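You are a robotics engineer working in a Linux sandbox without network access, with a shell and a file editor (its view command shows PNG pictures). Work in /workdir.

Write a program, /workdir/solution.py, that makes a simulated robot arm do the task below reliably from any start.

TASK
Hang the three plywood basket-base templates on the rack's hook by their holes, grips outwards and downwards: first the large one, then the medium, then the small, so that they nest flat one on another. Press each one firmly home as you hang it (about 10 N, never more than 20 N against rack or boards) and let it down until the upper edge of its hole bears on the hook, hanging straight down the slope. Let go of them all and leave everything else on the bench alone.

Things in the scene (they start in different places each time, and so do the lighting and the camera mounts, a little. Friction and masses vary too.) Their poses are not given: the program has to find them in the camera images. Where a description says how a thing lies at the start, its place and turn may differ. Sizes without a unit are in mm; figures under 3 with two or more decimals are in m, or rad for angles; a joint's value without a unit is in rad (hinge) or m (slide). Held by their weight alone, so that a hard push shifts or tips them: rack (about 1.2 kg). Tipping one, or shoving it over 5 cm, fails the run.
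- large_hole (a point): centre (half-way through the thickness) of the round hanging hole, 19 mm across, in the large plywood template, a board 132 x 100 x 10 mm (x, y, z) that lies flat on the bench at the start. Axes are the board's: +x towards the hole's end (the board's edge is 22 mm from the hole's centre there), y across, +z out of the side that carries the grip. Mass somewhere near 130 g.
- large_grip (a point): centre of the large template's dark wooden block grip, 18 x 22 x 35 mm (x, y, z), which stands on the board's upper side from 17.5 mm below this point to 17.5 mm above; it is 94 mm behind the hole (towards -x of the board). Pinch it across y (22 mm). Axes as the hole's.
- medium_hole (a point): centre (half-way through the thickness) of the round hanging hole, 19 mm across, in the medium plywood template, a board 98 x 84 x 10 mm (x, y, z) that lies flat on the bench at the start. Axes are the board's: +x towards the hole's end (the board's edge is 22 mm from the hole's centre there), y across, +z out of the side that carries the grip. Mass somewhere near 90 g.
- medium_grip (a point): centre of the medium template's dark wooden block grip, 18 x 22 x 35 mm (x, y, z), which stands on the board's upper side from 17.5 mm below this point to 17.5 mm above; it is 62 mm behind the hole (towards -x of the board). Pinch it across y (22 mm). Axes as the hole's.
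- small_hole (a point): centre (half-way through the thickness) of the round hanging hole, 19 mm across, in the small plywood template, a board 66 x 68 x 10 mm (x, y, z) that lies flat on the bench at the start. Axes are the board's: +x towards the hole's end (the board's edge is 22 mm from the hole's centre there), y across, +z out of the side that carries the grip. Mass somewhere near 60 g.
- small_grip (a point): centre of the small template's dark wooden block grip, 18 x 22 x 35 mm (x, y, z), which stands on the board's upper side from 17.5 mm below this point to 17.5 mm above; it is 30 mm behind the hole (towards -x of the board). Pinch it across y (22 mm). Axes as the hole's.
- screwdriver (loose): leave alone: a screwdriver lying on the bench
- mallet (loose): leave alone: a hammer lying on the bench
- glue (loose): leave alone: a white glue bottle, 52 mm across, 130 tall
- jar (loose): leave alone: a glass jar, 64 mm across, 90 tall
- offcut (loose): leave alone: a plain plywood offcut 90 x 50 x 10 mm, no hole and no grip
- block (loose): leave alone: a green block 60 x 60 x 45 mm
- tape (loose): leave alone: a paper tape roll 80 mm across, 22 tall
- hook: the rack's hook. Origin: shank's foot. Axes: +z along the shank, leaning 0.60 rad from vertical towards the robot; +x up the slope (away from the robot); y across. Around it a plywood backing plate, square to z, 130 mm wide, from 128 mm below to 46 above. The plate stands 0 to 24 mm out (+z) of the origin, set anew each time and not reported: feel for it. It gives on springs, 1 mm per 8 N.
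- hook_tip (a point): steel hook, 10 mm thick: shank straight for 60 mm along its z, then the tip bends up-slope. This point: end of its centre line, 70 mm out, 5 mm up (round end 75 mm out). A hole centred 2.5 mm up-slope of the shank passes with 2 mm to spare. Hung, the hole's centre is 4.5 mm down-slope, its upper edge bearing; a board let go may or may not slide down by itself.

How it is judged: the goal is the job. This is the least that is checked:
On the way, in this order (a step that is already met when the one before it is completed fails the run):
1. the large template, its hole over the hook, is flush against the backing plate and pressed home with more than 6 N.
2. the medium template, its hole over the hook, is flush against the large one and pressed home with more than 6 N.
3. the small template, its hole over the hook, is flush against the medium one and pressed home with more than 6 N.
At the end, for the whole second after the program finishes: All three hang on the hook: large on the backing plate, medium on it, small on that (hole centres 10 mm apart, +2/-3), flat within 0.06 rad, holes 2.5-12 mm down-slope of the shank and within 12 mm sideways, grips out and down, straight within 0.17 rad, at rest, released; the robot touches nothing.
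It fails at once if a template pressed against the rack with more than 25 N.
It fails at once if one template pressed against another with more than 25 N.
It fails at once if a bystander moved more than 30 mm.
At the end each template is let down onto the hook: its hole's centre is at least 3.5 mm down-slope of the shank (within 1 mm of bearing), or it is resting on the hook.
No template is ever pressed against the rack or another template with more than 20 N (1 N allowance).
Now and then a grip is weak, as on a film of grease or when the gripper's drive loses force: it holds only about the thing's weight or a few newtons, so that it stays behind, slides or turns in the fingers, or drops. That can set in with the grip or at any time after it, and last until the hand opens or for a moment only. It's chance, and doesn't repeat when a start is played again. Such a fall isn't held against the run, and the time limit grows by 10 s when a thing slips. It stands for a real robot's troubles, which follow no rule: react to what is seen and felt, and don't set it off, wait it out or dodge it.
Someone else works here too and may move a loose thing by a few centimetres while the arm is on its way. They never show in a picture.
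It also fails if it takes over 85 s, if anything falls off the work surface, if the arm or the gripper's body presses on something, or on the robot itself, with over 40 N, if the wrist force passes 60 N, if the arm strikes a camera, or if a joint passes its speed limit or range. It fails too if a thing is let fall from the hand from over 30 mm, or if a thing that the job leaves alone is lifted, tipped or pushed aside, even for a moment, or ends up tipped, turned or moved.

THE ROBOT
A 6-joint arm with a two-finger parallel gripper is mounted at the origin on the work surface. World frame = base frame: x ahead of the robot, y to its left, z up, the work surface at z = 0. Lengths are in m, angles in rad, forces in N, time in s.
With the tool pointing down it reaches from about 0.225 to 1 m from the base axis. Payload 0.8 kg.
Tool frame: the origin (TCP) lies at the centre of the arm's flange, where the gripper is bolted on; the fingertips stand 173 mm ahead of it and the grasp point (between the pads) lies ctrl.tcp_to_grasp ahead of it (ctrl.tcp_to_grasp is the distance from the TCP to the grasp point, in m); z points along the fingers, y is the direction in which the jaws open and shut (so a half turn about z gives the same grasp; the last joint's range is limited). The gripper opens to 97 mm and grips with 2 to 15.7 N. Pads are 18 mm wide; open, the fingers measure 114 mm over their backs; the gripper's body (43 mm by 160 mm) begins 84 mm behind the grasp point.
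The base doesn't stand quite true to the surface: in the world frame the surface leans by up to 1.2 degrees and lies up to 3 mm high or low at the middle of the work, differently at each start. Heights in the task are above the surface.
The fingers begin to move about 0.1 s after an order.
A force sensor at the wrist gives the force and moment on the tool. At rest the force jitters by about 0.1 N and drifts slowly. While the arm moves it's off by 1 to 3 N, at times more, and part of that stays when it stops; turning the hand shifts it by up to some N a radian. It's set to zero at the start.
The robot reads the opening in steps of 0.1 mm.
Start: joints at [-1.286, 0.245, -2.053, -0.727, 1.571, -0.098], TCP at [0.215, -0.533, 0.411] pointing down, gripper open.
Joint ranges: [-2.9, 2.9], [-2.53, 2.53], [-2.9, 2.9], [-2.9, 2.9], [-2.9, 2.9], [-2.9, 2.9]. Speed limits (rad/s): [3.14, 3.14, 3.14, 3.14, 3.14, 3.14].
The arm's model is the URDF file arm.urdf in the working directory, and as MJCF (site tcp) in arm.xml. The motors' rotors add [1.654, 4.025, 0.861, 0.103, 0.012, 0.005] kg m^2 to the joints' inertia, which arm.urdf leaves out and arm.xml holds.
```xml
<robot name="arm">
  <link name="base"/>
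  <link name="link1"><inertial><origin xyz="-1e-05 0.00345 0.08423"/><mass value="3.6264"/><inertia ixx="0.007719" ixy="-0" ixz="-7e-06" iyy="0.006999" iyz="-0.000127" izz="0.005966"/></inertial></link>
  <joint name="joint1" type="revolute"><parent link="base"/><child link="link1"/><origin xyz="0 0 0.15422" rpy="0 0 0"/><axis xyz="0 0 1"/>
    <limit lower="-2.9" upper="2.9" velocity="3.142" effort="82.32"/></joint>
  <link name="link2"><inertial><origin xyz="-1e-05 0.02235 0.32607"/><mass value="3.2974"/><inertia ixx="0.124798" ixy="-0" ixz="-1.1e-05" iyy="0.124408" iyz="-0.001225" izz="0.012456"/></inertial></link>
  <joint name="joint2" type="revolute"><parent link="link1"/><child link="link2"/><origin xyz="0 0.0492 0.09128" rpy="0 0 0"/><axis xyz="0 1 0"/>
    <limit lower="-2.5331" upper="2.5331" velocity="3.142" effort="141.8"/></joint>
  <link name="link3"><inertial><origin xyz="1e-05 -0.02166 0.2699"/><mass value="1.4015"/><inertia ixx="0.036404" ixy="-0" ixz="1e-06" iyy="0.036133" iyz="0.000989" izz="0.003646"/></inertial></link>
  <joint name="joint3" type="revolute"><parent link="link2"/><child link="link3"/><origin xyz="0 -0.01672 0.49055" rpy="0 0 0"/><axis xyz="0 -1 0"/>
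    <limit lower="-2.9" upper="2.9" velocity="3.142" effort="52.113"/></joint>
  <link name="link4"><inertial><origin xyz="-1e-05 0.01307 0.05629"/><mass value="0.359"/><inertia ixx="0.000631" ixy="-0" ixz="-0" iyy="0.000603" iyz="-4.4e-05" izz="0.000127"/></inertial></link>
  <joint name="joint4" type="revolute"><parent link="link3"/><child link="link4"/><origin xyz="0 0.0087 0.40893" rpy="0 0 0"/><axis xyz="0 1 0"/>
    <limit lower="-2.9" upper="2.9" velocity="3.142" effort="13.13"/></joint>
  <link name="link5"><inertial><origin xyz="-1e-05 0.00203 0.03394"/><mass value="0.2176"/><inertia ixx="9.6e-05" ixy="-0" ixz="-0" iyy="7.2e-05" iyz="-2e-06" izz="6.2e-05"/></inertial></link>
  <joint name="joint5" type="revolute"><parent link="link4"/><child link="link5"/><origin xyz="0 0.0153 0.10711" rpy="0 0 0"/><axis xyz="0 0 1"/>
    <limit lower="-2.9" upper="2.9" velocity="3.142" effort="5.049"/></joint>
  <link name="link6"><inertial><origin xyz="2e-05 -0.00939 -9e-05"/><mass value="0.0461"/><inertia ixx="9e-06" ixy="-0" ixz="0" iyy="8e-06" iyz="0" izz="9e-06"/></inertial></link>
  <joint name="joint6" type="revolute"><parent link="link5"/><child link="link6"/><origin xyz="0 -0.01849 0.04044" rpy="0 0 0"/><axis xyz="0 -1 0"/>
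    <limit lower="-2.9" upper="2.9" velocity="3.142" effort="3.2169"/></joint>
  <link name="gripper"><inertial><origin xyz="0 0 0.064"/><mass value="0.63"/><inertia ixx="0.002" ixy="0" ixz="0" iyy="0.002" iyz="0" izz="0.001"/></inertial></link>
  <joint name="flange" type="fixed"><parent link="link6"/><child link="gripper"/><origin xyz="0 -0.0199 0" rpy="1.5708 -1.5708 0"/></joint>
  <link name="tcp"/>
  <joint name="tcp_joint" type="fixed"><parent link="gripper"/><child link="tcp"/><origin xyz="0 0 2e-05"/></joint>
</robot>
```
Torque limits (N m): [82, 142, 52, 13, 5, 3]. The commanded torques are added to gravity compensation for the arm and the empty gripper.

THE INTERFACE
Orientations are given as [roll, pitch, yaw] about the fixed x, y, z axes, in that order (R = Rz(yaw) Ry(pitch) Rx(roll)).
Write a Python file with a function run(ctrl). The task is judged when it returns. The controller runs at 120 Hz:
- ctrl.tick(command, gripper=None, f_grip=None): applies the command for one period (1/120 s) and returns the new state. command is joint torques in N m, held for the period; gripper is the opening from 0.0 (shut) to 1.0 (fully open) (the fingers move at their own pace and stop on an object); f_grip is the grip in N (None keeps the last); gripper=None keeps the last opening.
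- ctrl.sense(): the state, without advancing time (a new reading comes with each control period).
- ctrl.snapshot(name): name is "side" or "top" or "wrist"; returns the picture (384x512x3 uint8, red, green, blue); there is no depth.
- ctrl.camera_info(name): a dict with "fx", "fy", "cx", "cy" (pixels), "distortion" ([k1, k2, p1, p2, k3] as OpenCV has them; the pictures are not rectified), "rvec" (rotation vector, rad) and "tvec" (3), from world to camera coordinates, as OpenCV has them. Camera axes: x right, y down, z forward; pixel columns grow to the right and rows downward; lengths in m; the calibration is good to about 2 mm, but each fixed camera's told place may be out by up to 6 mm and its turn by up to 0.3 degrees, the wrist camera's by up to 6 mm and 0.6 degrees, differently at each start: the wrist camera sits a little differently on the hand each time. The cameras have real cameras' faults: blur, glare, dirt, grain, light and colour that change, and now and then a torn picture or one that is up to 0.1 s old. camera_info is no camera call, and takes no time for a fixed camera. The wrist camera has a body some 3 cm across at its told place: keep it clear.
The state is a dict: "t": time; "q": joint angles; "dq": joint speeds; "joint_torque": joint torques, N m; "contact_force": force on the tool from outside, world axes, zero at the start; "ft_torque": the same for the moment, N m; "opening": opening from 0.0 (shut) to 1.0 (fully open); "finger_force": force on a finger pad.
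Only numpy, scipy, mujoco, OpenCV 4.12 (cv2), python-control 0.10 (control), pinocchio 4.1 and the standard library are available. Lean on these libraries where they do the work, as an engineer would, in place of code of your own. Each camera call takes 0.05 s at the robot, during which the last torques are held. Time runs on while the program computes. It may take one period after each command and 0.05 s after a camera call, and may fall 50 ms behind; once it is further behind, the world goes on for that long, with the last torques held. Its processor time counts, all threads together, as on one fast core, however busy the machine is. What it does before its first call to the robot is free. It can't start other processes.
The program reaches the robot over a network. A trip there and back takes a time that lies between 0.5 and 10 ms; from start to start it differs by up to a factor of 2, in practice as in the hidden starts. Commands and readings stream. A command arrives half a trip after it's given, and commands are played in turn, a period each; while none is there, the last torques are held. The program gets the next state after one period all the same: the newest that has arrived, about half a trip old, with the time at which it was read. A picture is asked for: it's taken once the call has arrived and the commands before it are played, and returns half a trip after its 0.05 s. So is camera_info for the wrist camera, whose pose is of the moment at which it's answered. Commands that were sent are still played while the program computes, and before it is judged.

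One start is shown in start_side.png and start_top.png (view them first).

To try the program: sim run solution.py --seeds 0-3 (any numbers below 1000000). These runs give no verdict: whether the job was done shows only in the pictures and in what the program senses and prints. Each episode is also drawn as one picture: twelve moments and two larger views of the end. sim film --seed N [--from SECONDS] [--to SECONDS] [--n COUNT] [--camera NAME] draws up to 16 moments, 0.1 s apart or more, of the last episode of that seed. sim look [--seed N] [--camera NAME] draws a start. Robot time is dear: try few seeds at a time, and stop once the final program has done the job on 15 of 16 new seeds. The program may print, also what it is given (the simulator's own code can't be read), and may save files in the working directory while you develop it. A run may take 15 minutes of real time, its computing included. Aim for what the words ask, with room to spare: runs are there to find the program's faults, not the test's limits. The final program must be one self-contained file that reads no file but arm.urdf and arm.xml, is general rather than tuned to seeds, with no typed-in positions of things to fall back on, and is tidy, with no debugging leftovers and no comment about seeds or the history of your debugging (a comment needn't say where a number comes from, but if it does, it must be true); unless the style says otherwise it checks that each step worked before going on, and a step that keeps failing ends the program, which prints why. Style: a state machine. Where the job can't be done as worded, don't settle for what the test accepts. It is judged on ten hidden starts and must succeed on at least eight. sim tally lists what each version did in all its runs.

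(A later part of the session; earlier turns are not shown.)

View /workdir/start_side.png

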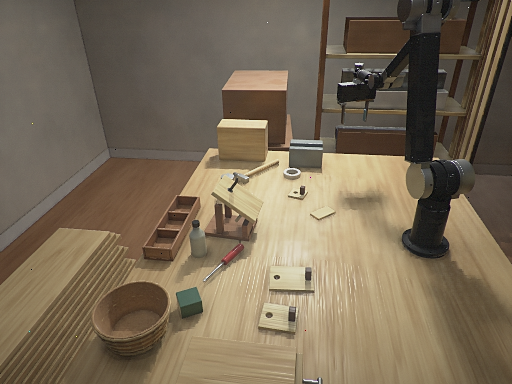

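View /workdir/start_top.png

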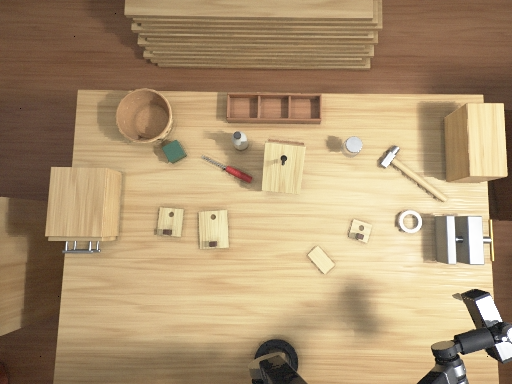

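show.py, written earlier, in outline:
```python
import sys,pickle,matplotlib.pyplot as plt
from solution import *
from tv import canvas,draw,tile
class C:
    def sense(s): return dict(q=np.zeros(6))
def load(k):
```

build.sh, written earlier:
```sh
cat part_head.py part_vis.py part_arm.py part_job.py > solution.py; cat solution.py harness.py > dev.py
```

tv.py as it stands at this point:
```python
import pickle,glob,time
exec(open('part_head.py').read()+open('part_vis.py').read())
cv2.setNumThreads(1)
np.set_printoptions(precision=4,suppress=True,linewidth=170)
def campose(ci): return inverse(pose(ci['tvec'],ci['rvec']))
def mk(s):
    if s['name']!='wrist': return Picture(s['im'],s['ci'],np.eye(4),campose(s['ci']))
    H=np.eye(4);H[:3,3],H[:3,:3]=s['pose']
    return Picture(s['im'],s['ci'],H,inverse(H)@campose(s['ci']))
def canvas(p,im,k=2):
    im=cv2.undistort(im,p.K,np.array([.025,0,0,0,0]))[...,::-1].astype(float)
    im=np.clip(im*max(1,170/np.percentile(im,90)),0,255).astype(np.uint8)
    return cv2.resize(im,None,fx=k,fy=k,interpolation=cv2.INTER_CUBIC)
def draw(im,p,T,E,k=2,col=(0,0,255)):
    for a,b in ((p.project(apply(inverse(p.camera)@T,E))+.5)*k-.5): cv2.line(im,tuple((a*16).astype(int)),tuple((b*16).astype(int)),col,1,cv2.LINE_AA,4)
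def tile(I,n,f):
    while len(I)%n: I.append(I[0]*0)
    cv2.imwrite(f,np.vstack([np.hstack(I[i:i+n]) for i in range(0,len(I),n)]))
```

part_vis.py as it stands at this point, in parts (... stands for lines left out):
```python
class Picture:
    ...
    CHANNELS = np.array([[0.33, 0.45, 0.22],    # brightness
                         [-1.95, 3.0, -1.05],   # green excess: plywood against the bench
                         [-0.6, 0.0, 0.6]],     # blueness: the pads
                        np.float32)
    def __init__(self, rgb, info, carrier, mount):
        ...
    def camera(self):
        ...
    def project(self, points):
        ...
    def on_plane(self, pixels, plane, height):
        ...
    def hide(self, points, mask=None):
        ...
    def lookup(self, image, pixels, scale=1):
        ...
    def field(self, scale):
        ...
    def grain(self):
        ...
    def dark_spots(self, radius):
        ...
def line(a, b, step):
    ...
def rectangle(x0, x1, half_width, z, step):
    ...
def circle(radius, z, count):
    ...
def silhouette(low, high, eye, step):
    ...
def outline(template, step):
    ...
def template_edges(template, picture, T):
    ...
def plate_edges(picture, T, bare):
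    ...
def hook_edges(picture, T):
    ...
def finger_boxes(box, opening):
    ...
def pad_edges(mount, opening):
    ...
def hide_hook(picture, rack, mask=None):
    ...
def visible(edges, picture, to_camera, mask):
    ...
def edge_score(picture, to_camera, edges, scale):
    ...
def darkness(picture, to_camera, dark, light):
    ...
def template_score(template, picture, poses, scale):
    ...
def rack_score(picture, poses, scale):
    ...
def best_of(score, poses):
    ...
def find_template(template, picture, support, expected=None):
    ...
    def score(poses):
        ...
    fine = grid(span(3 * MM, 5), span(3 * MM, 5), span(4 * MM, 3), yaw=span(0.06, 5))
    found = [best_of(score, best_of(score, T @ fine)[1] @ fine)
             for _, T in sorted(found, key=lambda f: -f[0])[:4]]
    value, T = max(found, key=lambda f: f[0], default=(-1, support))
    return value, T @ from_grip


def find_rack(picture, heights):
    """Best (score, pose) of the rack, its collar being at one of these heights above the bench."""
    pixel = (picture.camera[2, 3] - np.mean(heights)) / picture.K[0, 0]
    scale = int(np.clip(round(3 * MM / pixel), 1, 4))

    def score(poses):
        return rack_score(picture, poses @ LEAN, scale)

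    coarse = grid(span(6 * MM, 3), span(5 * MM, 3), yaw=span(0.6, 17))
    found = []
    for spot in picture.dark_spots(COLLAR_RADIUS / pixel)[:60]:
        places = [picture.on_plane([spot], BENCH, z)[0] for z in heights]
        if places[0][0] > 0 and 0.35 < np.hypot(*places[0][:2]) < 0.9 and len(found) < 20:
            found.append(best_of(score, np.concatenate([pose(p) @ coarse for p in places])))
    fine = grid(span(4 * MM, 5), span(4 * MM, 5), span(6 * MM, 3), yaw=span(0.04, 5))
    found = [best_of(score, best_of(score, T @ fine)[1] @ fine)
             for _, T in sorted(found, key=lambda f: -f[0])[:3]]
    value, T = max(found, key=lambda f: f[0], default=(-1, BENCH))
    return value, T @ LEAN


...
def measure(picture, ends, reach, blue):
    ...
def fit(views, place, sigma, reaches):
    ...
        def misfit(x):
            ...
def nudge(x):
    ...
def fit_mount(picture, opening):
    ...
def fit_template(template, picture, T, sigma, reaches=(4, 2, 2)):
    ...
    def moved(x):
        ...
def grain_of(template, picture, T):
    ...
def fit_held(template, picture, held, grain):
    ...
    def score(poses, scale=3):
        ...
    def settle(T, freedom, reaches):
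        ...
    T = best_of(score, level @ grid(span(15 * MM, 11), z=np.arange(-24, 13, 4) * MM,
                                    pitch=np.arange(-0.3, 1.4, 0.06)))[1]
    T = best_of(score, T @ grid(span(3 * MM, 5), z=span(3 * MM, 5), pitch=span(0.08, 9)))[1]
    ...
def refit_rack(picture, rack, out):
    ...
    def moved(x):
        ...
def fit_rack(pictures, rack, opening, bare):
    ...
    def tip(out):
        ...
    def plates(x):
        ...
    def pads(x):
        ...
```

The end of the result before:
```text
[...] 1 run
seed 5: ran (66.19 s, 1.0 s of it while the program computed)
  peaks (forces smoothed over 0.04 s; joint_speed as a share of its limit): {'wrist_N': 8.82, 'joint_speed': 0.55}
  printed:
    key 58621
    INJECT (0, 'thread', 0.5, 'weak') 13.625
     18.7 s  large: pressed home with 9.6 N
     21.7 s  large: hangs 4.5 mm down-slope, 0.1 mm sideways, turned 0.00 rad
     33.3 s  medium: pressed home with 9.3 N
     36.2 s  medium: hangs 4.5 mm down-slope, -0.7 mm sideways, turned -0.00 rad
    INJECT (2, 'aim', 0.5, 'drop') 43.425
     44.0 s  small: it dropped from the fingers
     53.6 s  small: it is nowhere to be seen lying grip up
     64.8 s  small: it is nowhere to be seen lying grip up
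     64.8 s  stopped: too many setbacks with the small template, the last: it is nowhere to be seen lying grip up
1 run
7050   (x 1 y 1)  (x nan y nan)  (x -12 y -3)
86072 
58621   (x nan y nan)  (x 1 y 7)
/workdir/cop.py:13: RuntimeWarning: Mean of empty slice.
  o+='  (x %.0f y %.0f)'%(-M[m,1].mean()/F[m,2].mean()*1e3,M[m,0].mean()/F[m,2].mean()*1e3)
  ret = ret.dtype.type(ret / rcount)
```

```bash
cd /workdir; cp p.png p3.png; python show.py 86072 9 30;  cp m.png m1.png; python show.py 58621 43 55; cp p.png p1.png; cp m.png m2.png; python show.py 7050 9 29; python -c "
import cv2,numpy as np
cv2.imwrite('m1.png',np.vstack([cv2.imread('m1.png')[:1152],cv2.imread('m2.png')[:768]]))"
```

View /workdir/m1.png

View /workdir/p.png

View /workdir/p3.png

```text
calibrate@0.0 survey@0.1 measure_rack@0.3 locate@5.4 approach@7.2 grasp@7.9 lift@9.3 carry@9.9 search@11.2 locate@16.4 search@18.1 locate@20.8 search@22.4 locate@24.0 search@25.4 locate@28.2 search@29.8 locate@32.5 search@34.2 locate@36.9
9.3 grasp fit 0.79 [514.8 161.6  13. ]
9.9 lift held 1.76 [ 0.4  0.1 -0.6] [-1.7  5.5  4. ]
12.5 search find_template 0.49
13.9 search find_template 0.84
15.0 search find_template 0.64
16.4 search find_template 0.95 fit 0.54 [508.  388.6  -7.4] fit 0.69 [509.8 381.    5. ]
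17.9 locate find_template 0.86 fit 0.49 [511.8 375.6 -19.2] fit 0.51 [510.8 377.2   5.2]
18.1 locate find_template 0.86 fit 0.46 [511.9 375.6 -19. ] fit 0.54 [510.9 377.2   5. ]
19.7 search find_template 0.91 fit 0.48 [511.6 380.5  -8.4] fit 0.54 [512.3 380.1 -11.2]
20.8 search find_template 0.96 fit 0.58 [508.1 387.9  -5.2] fit 0.70 [509.8 380.4   6.1]
22.2 locate find_template 0.79 fit 0.44 [510.5 377.4  -2.9] fit 0.49 [510.9 376.2  -4.6]
22.4 locate find_template 0.79 fit 0.45 [510.4 377.4  -1.9] fit 0.55 [510.8 377.3   7.7]
24.0 search find_template 0.90 fit 0.78 [537.  397.3   8.3]
25.3 locate find_template 0.71
25.4 locate find_template 0.71
27.1 search find_template 0.90 fit 0.50 [511.6 380.4  -8.5] fit 0.56 [512.3 380.  -10.2]
28.2 search find_template 0.92 fit 0.66 [508.1 388.1  -5.7]
29.6 locate find_template 0.95 fit 0.49 [508.2 378.9 -21.9] fit 0.57 [509.2 378.4 -11.2]
29.8 locate find_template 0.95 fit 0.47 [508.2 378.9 -22. ] fit 0.57 [509.2 378.4 -11.1]
calibrate@0.0 survey@0.1 measure_rack@0.3 locate@5.5 approach@7.3 grasp@8.1 lift@9.5 carry@10.1 aim@11.9 thread@13.1 press@15.5 let_down@18.7 release@19.9 verify@21.0 locate@21.7 approach@23.5 grasp@24.3 lift@25.6 carry@26.2 aim@27.9 thread@29.1 press@31.0 let_down@33.3 release@34.3 verify@35.5 locate@36.2 approach@38.2 grasp@39.0 lift@40.4 carry@41.0 aim@42.9 search@44.0 search@53.6
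43.8 aim held 0.63 [-22.6   0.3 -11.4] [  1.  370.3   7.5]
43.9 aim
45.2 search find_template 0.68
46.8 search find_template 0.61
47.7 search find_template 0.62
49.1 search find_template 0.53
51.0 search find_template 0.62
53.6 search find_template 0.54
calibrate@0.0 survey@0.1 measure_rack@0.3 locate@5.2 approach@7.1 grasp@7.9 lift@9.3 carry@9.9 set_down@11.7 locate@17.9 approach@18.6 grasp@19.4 lift@20.7 carry@21.3 aim@23.0 thread@24.2 press@26.1 let_down@28.7 release@29.6 verify@30.8 locate@31.5 approach@33.6 grasp@34.3 lift@35.7 carry@36.3 aim@38.1 thread@39.3 press@44.2 let_down@45.2 release@45.7 verify@46.8 locate@47.6 approach@49.7 grasp@50.4 lift@51.8 carry@52.4 aim@54.4 thread@55.6 press@56.9 let_down@59.3 release@60.2 verify@61.3
9.3 grasp fit 0.89 [552.5 157.5  13.5]
9.9 lift held 1.72 [ 0.5  0.5 -0.9] [ 1.6  2.7 -3.9]
11.5 carry held 1.07 [-113.8    1.   -77.8] [   3.9 1435.    -2.2]
11.7 carry held 1.07 [-113.8    1.   -77.8] [   3.9 1434.9   -2.2]
14.3 set_down held 1.31 [-86.2   0.8 -79.3] [   3.1 1162.7   -2.9]
14.4 set_down held 1.32 [-86.2   0.8 -79.3] [   3.1 1162.4   -2.9]
18.6 locate find_template 1.44 fit 0.84 [552.3 157.3  13.9]
19.4 approach find_template 1.42 fit 0.81 [552.2 157.6  13.8]
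20.7 grasp fit 0.87 [552.5 158.1  13.5]
21.3 lift held 1.70 [ 0.4  0.5 -0.7] [ 1.6  2.  -3.8]
23.0 carry held 1.33 [ 0.3  0.5 -1. ] [ 1.6  3.6 -3.9]
23.9 aim held 1.48 [ 0.3  0.5 -1.4] [ 1.6  5.  -3.9]
28.7 press held 1.61 [ 0.5  0.5 -1.6] [ 1.6  5.2 -3.9]
```

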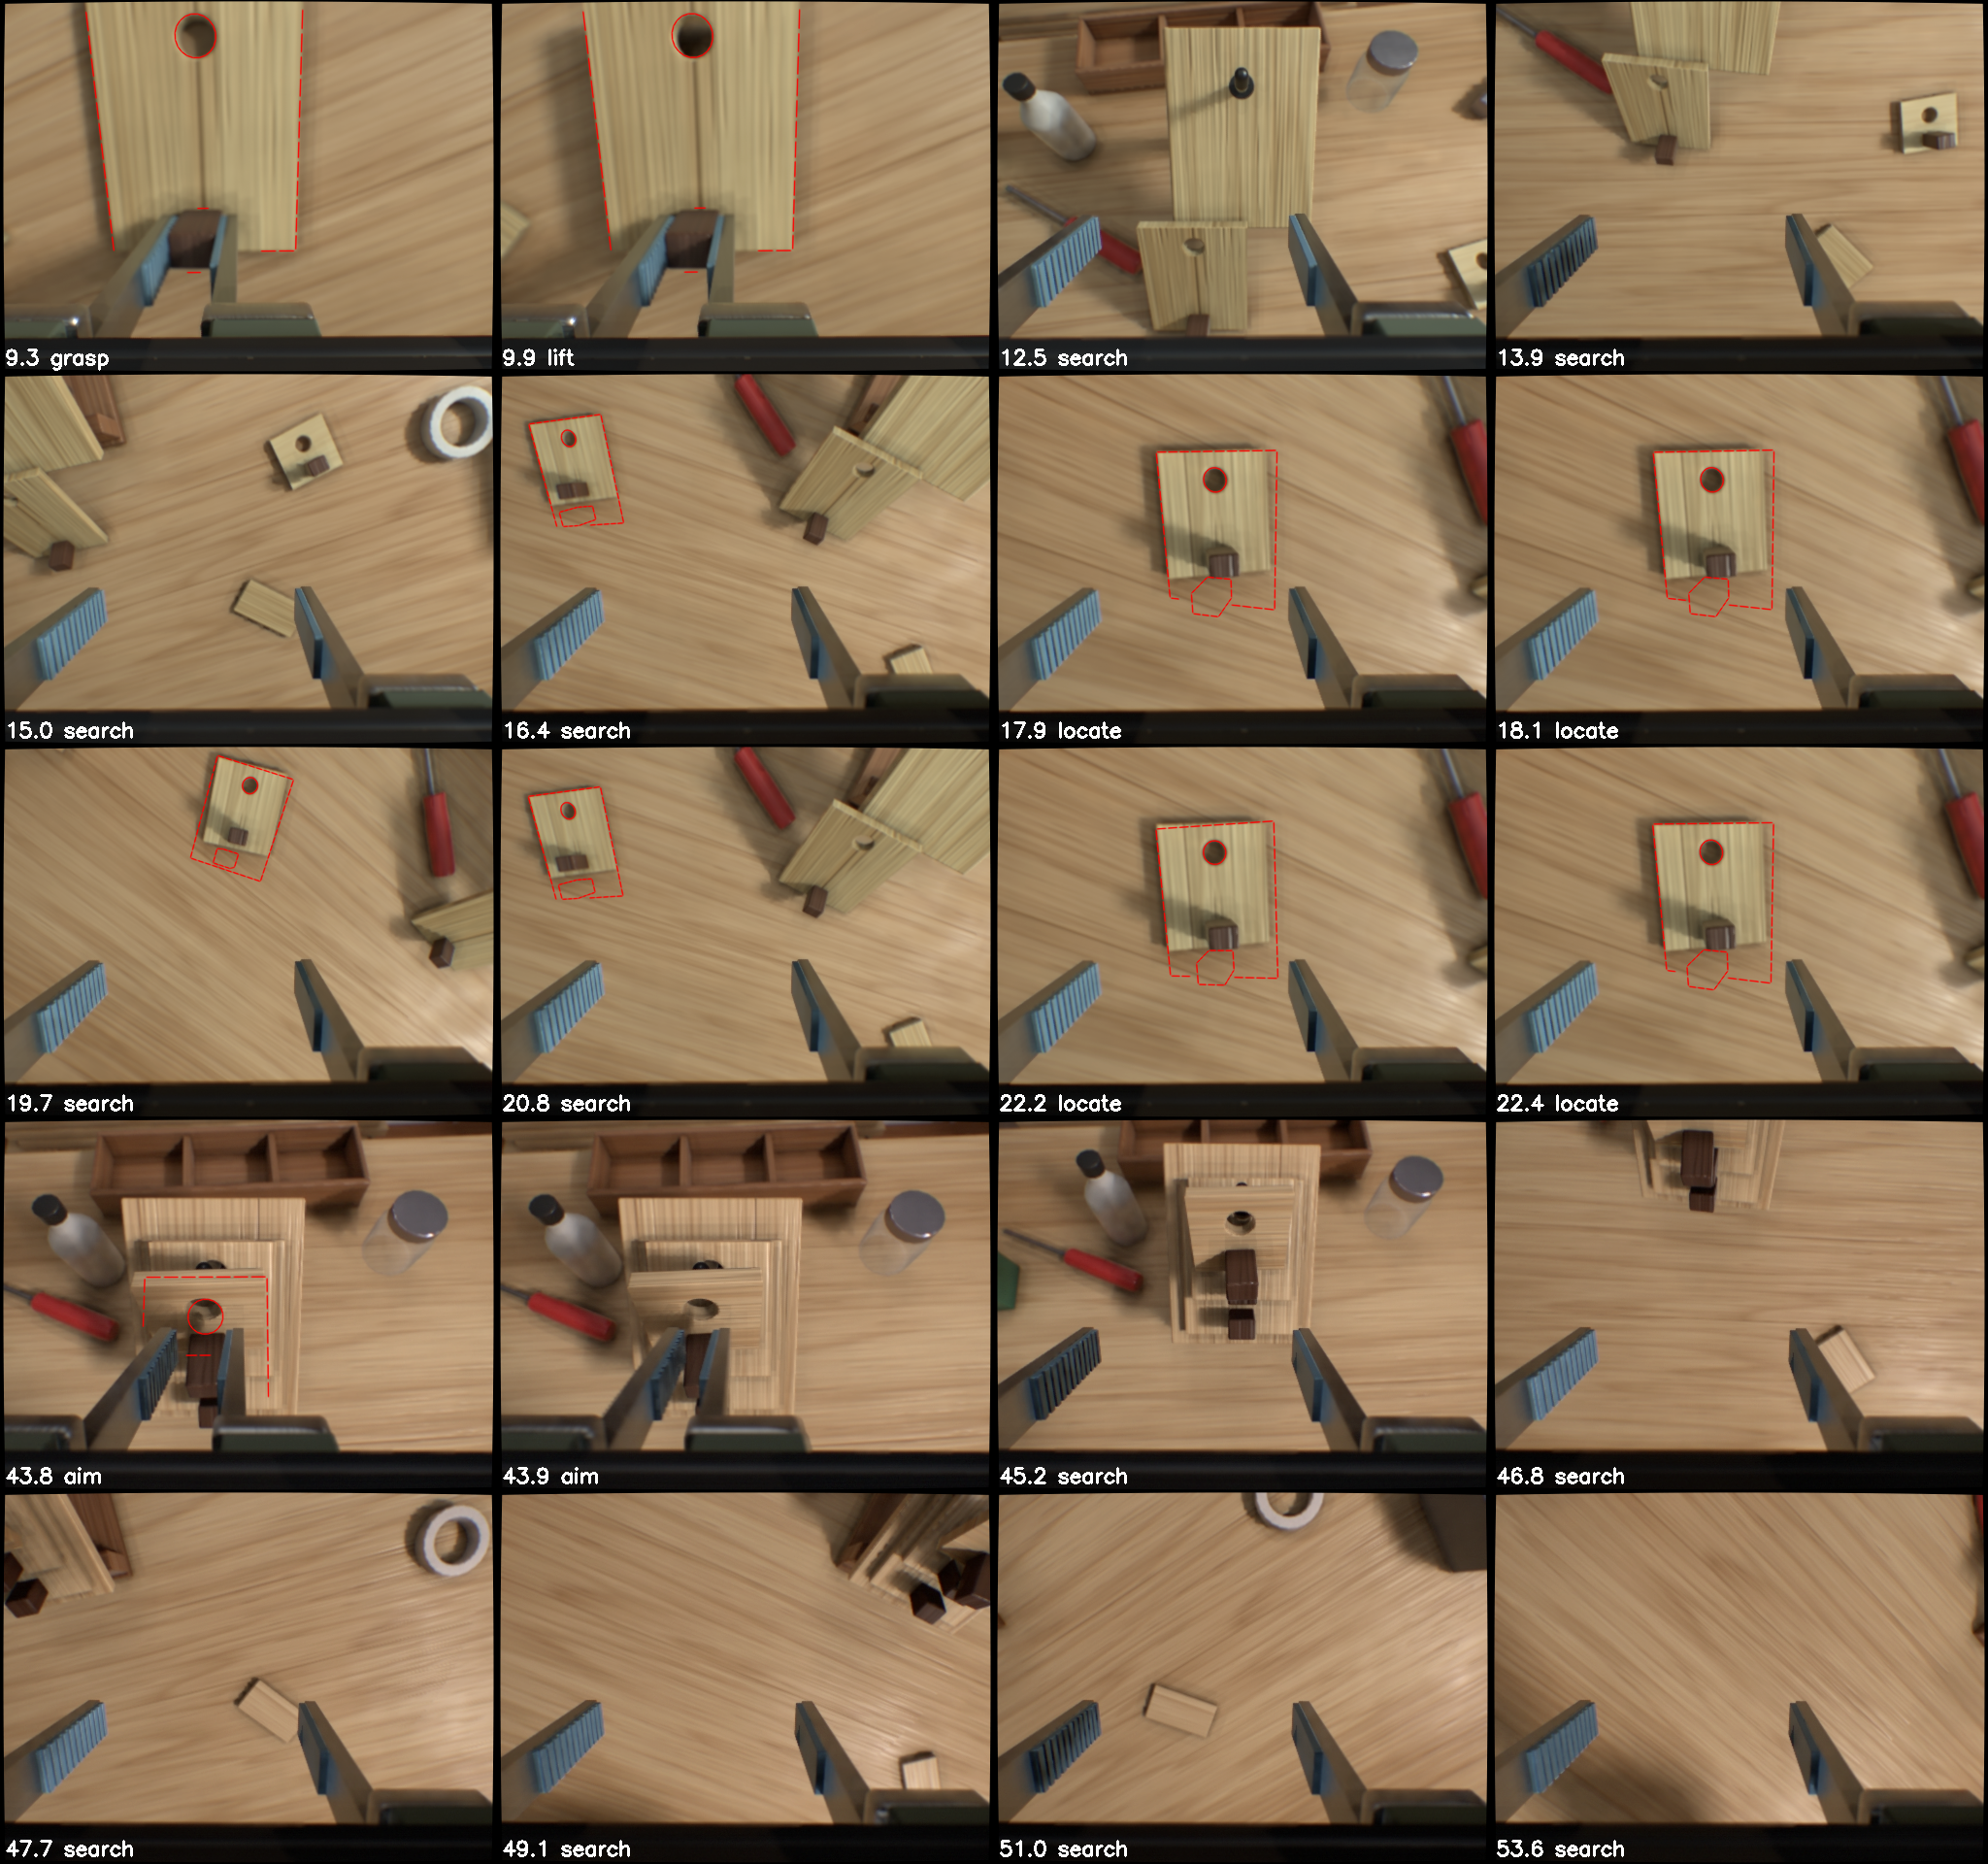

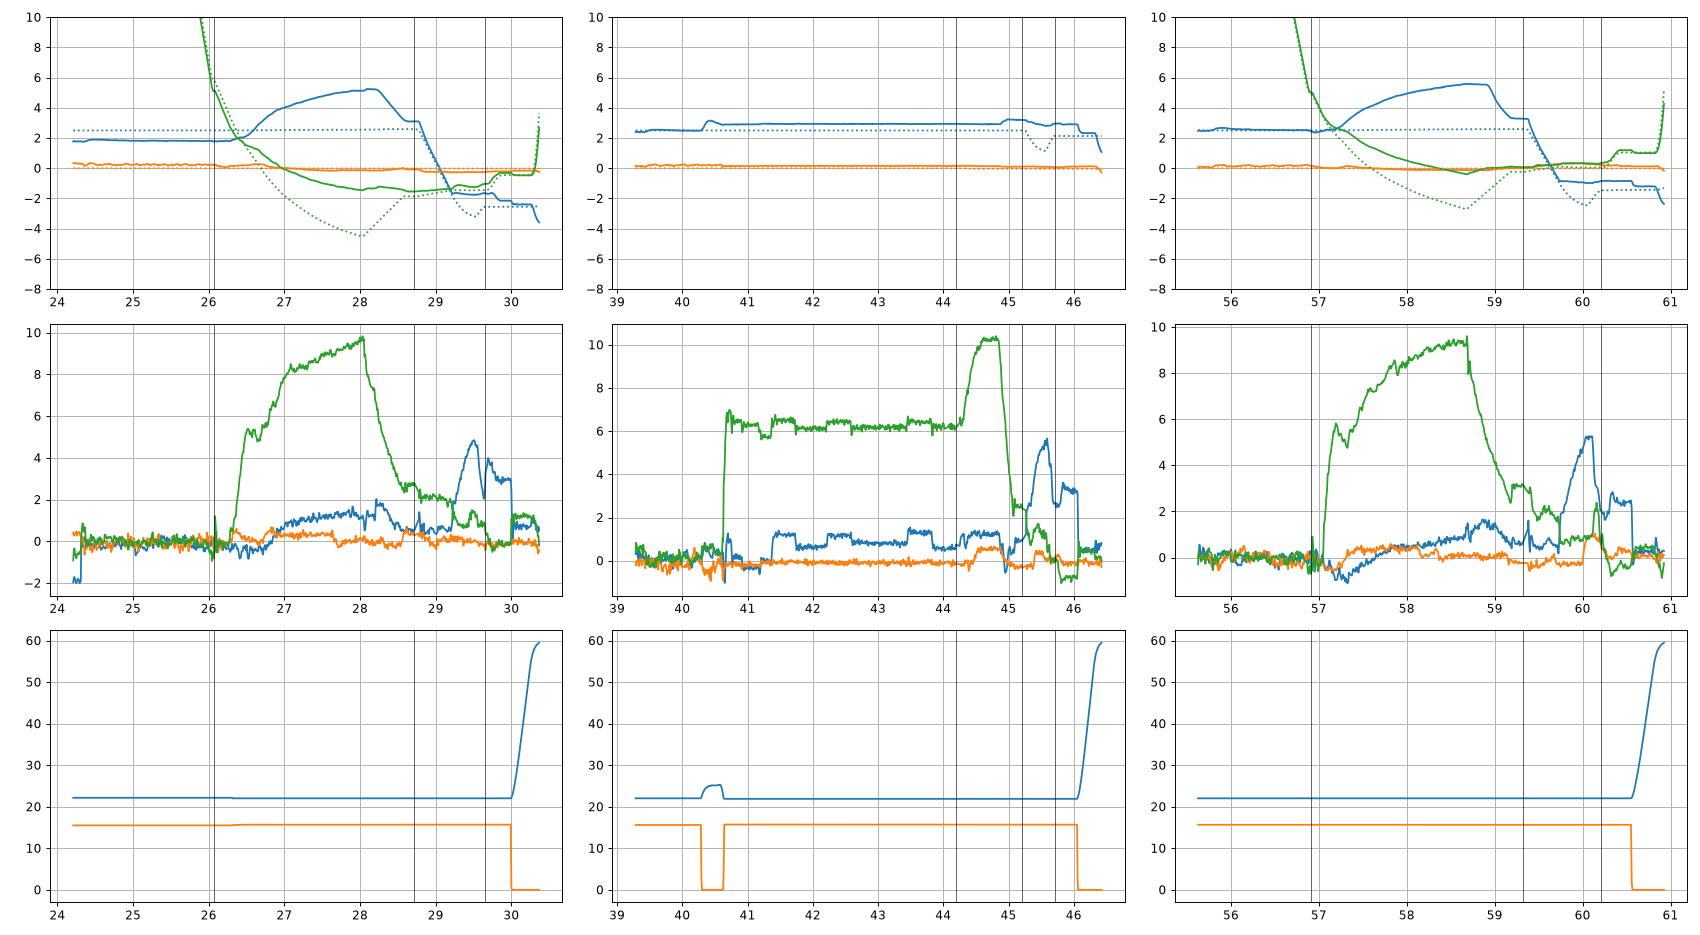

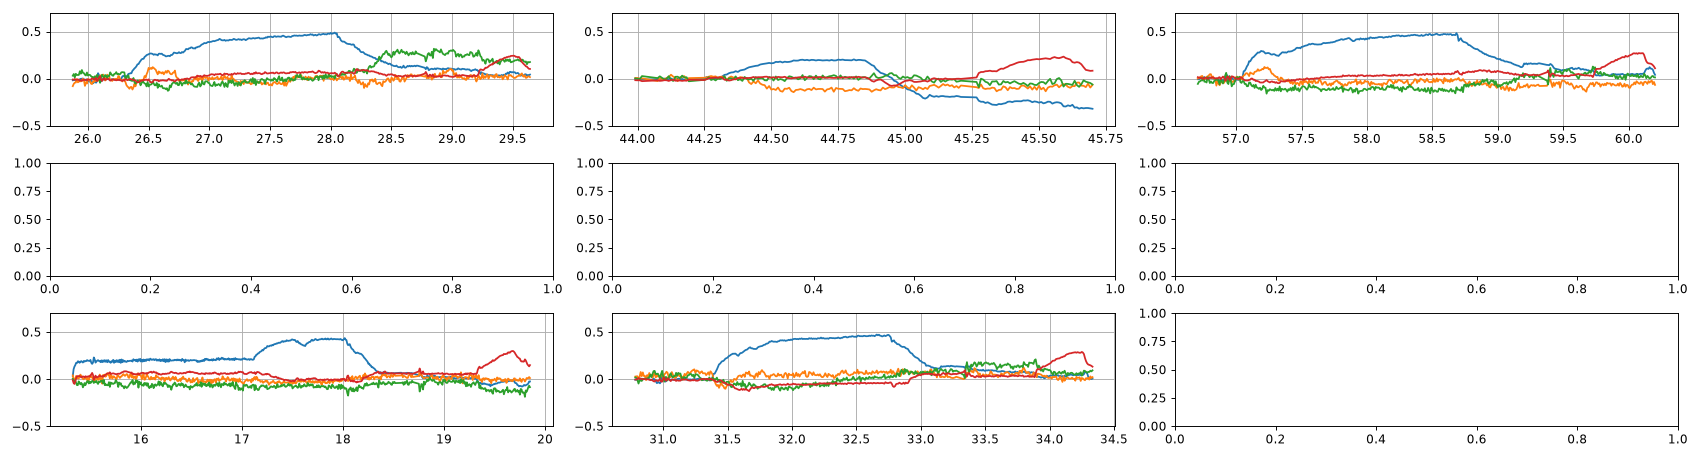

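```bash
cd /workdir; python - <<'E'
s=open('part_vis.py').read()
s=s.replace('''def find_rack(''','''def find_askew(template, picture, yaw):
    """Best (score, pose) of a template that leans on something, heading roughly along `yaw`."""
    random, eye, from_grip = np.random.default_rng(0), picture.camera[:3, 3], pose(-template.grip)
    spots = picture.dark_spots(12 * MM * picture.K[0, 0] / (eye[2] - 0.1))[:8]
    if len(spots) == 0:
        return -1, BENCH
    count = 40000
    rays = (picture.on_plane(spots, BENCH, 0) - eye)[random.integers(len(spots), size=count)]
    poses = np.tile(np.eye(4), (count, 1, 1))
    poses[:, :3, 3] = eye + rays * (1 - random.uniform(0.02, 0.24, (count, 1)) / eye[2])
    poses[:, :3, 3] += random.normal(0, 3 * MM, (count, 3))
    angles = random.normal((0, -0.5, yaw), (0.2, 0.45, 0.4), (count, 3))
    poses[:, :3, :3] = Rotation.from_euler("xyz", angles).as_matrix()
    values = template_score(template, picture, poses @ from_grip, 4)

    # Each of the best guesses climbs by random steps that grow finer.
    for keep, size, scale in ((150, 1, 4), (80, 0.7, 4), (50, 0.5, 3), (30, 0.35, 3), (20, 0.2, 2), (10, 0.1, 2)):
        brood = 12000 // keep
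        poses = np.repeat(poses[np.argsort(-values)[:keep]], brood, axis=0)
        step = size * random.normal(size=(len(poses), 7))
        step[::brood] = 0
        poses[:, :3, 3] += 4 * MM * step[:, :3] + 0.04 * step[:, 3:4] * (poses[:, :3, 3] - eye)
        poses[:, :3, :3] = poses[:, :3, :3] @ Rotation.from_rotvec(step[:, 4:] * (0.12, 0.12, 0.08)).as_matrix()
        values = template_score(template, picture, poses @ from_grip, scale)
        best = values.reshape(keep, brood).argmax(1) + brood * np.arange(keep)
        poses, values = poses[best], values[best]
    return values.max(), poses[values.argmax()] @ from_grip


def find_rack(''')
open('part_vis.py','w').write(s)
E
sh build.sh; cp d/r_86072.pk d/x_a.pk; cp d/r_58621.pk d/x_b.pk; cat > t8.py <<'E'
from show import *
import time
I=[]
for k,n in (('a',6),('b',4)):
    L,S,E=pickle.load(open(f'd/x_{k}.pk','rb'))
    for s in [s for s in S if s['state']=='search'][:n]:
        p=pic(s);tp=TEMPLATES[s['k']];t=time.time();v,T=find_askew(tp,p,yaw_of(s['rack']));t=time.time()-t;T,q=fit_template(tp,p,T,Job.PROPPED)
        print(k,s['t'],'%.2f %.2f %.2fs'%(v,q,t),apply(T,tp.grip)*1e3,turn_of(T)*100);im=canvas(p,s['rgb'],1);draw(im,p,T,template_edges(tp,p,T),1);I.append(im)
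tile(I,4,'m.png')
E
OMP_NUM_THREADS=1 python t8.py
```

View /workdir/m.png

```text
a 12.4667 1.49 0.91 0.82s [ 928.2 -130.2   18.7] [11.3 76.6  5.7]
a 13.95 1.28 0.54 0.72s [617.5 156.3  19.6] [ -11.  -161.4  -38.8]
a 15.025 1.06 0.65 0.69s [ 537.4 -255.1  109.1] [   2.2 -162.5   17.8]
a 16.425 1.21 0.69 0.75s [588.7 133.8   3.6] [ -60.7 -164.2  -38.4]
a 19.6583 1.33 0.62 0.68s [451.4 352.  -31.1] [-4.  28.4 46.6]
a 20.7583 1.11 0.78 0.72s [505.6  57.8  37. ] [ -6.7 -82.1 -11.7]
b 45.2083 1.68 0.94 0.58s [859.1 -11.   64.8] [ -3.1  77.5 -21.8]
b 46.7583 1.19 0.76 0.57s [637.4  47.4  19.1] [   4.9 -179.3   10.6]
b 47.725 1.19 0.76 0.57s [634.8 122.5   7.2] [ -43.4 -117.3 -117.3]
b 49.0667 1.29 0.82 0.59s [690.6 -57.1 -37.3] [  82.3 -114.1   50.5]
```

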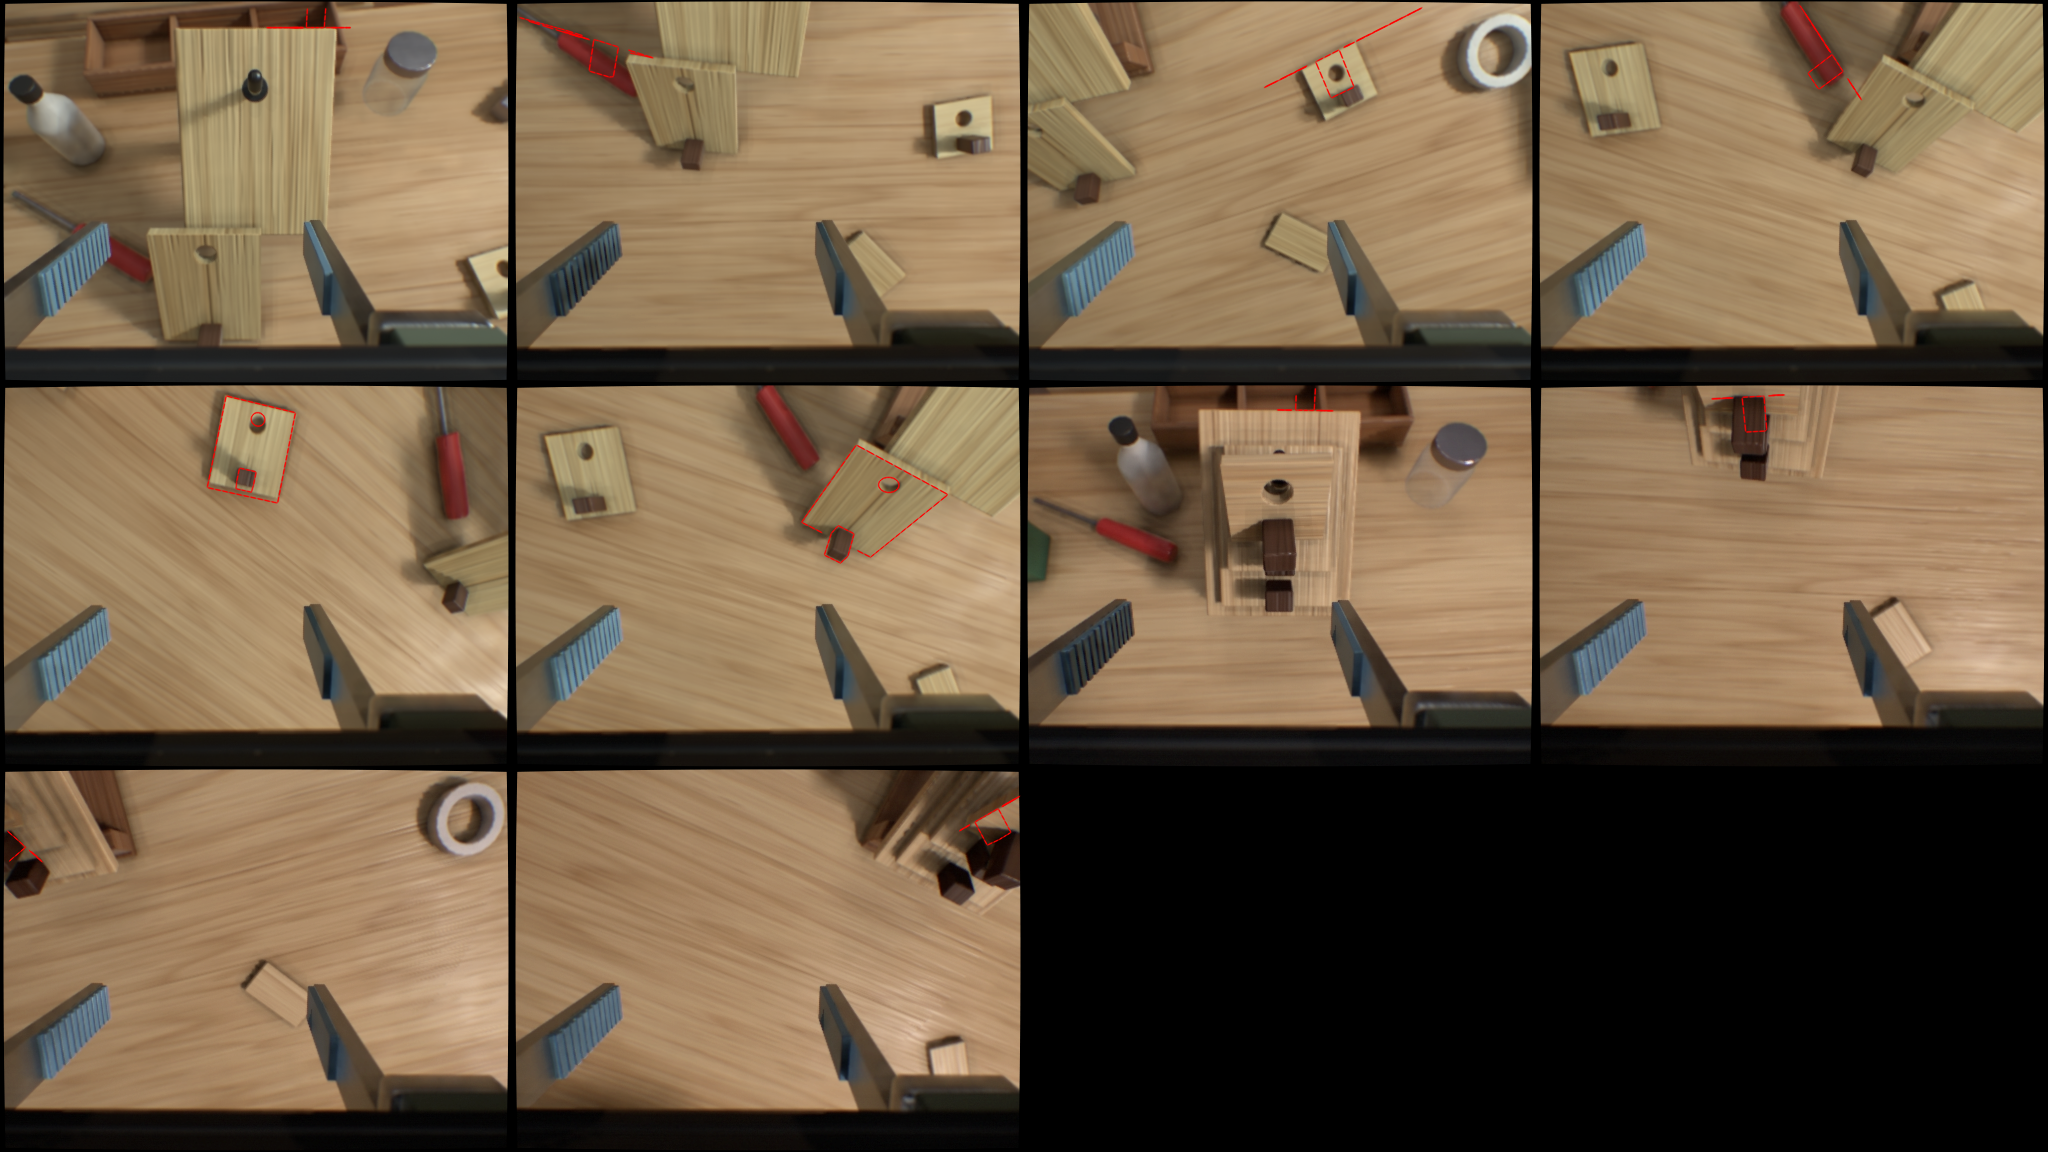

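```bash
cd /workdir; python - <<'E'
s=open('part_vis.py').read()
s=s.replace('''    count = 40000
''','''    underside = corners((NOSE - template.length, -template.width / 2, -THICKNESS / 2),
                        (NOSE, template.width / 2, -THICKNESS / 2))[::2]

    def score(poses, scale):
        """Poses that are seen edge-on or reach into the bench do not count."""
        facing = (unit(eye - poses[:, :3, 3]) * poses[:, :3, 2]).sum(1)
        possible = (facing > 0.5) & (apply(poses @ from_grip, underside)[..., 2].min(1) > -12 * MM)
        values = np.full(len(poses), -1.0)
        values[possible] = template_score(template, picture, poses[possible] @ from_grip, scale)
        return values

    count = 40000
''').replace("values = template_score(template, picture, poses @ from_grip, 4)","values = score(poses, 4)").replace("        values = template_score(template, picture, poses @ from_grip, scale)\n        best","        values = score(poses, scale)\n        best")
s=s.replace("random.normal(0, 3 * MM, (count, 3))","random.normal(0, 4 * MM, (count, 3))").replace("random.uniform(0.02, 0.24,","random.uniform(0.02, 0.22,").replace("(0, -0.5, yaw), (0.2, 0.45, 0.4)","(0, -0.7, yaw), (0.15, 0.4, 0.3)")
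open('part_vis.py','w').write(s)
E
sh build.sh; OMP_NUM_THREADS=1 python t8.py
```

View /workdir/m.png

```text
a 12.4667 0.70 0.54 0.77s [794.2 -21.8  42.8] [20.8  0.1 10.5]
a 13.95 1.17 0.69 0.58s [506.2  54.4  42.7] [ -2.9 -83.3 -10.3]
a 15.025 0.87 0.67 0.56s [507.8  45.1  50.1] [  0.6 -82.4  -9.1]
a 16.425 1.11 0.80 0.60s [505.7  57.7  36.7] [ -6.5 -82.  -11.7]
a 19.6583 1.00 0.48 0.69s [444.5 351.1  71.3] [ 2.9 56.3 32.7]
a 20.7583 1.12 0.82 0.61s [505.5  57.7  36.3] [ -7.1 -81.7 -11.9]
b 45.2083 1.08 0.60 0.52s [619.8  35.5 161.9] [  16.3 -161.2    4. ]
b 46.7583 0.92 0.69 0.50s [575.1  38.  152.6] [28.8 -8.3  4.1]
b 47.725 0.80 0.63 0.52s [581.1  -6.4 197.4] [35.  47.5 26. ]
b 49.0667 0.88 0.64 0.52s [592.1  60.7 188.3] [-31.5 -37.8 -11.1]
```

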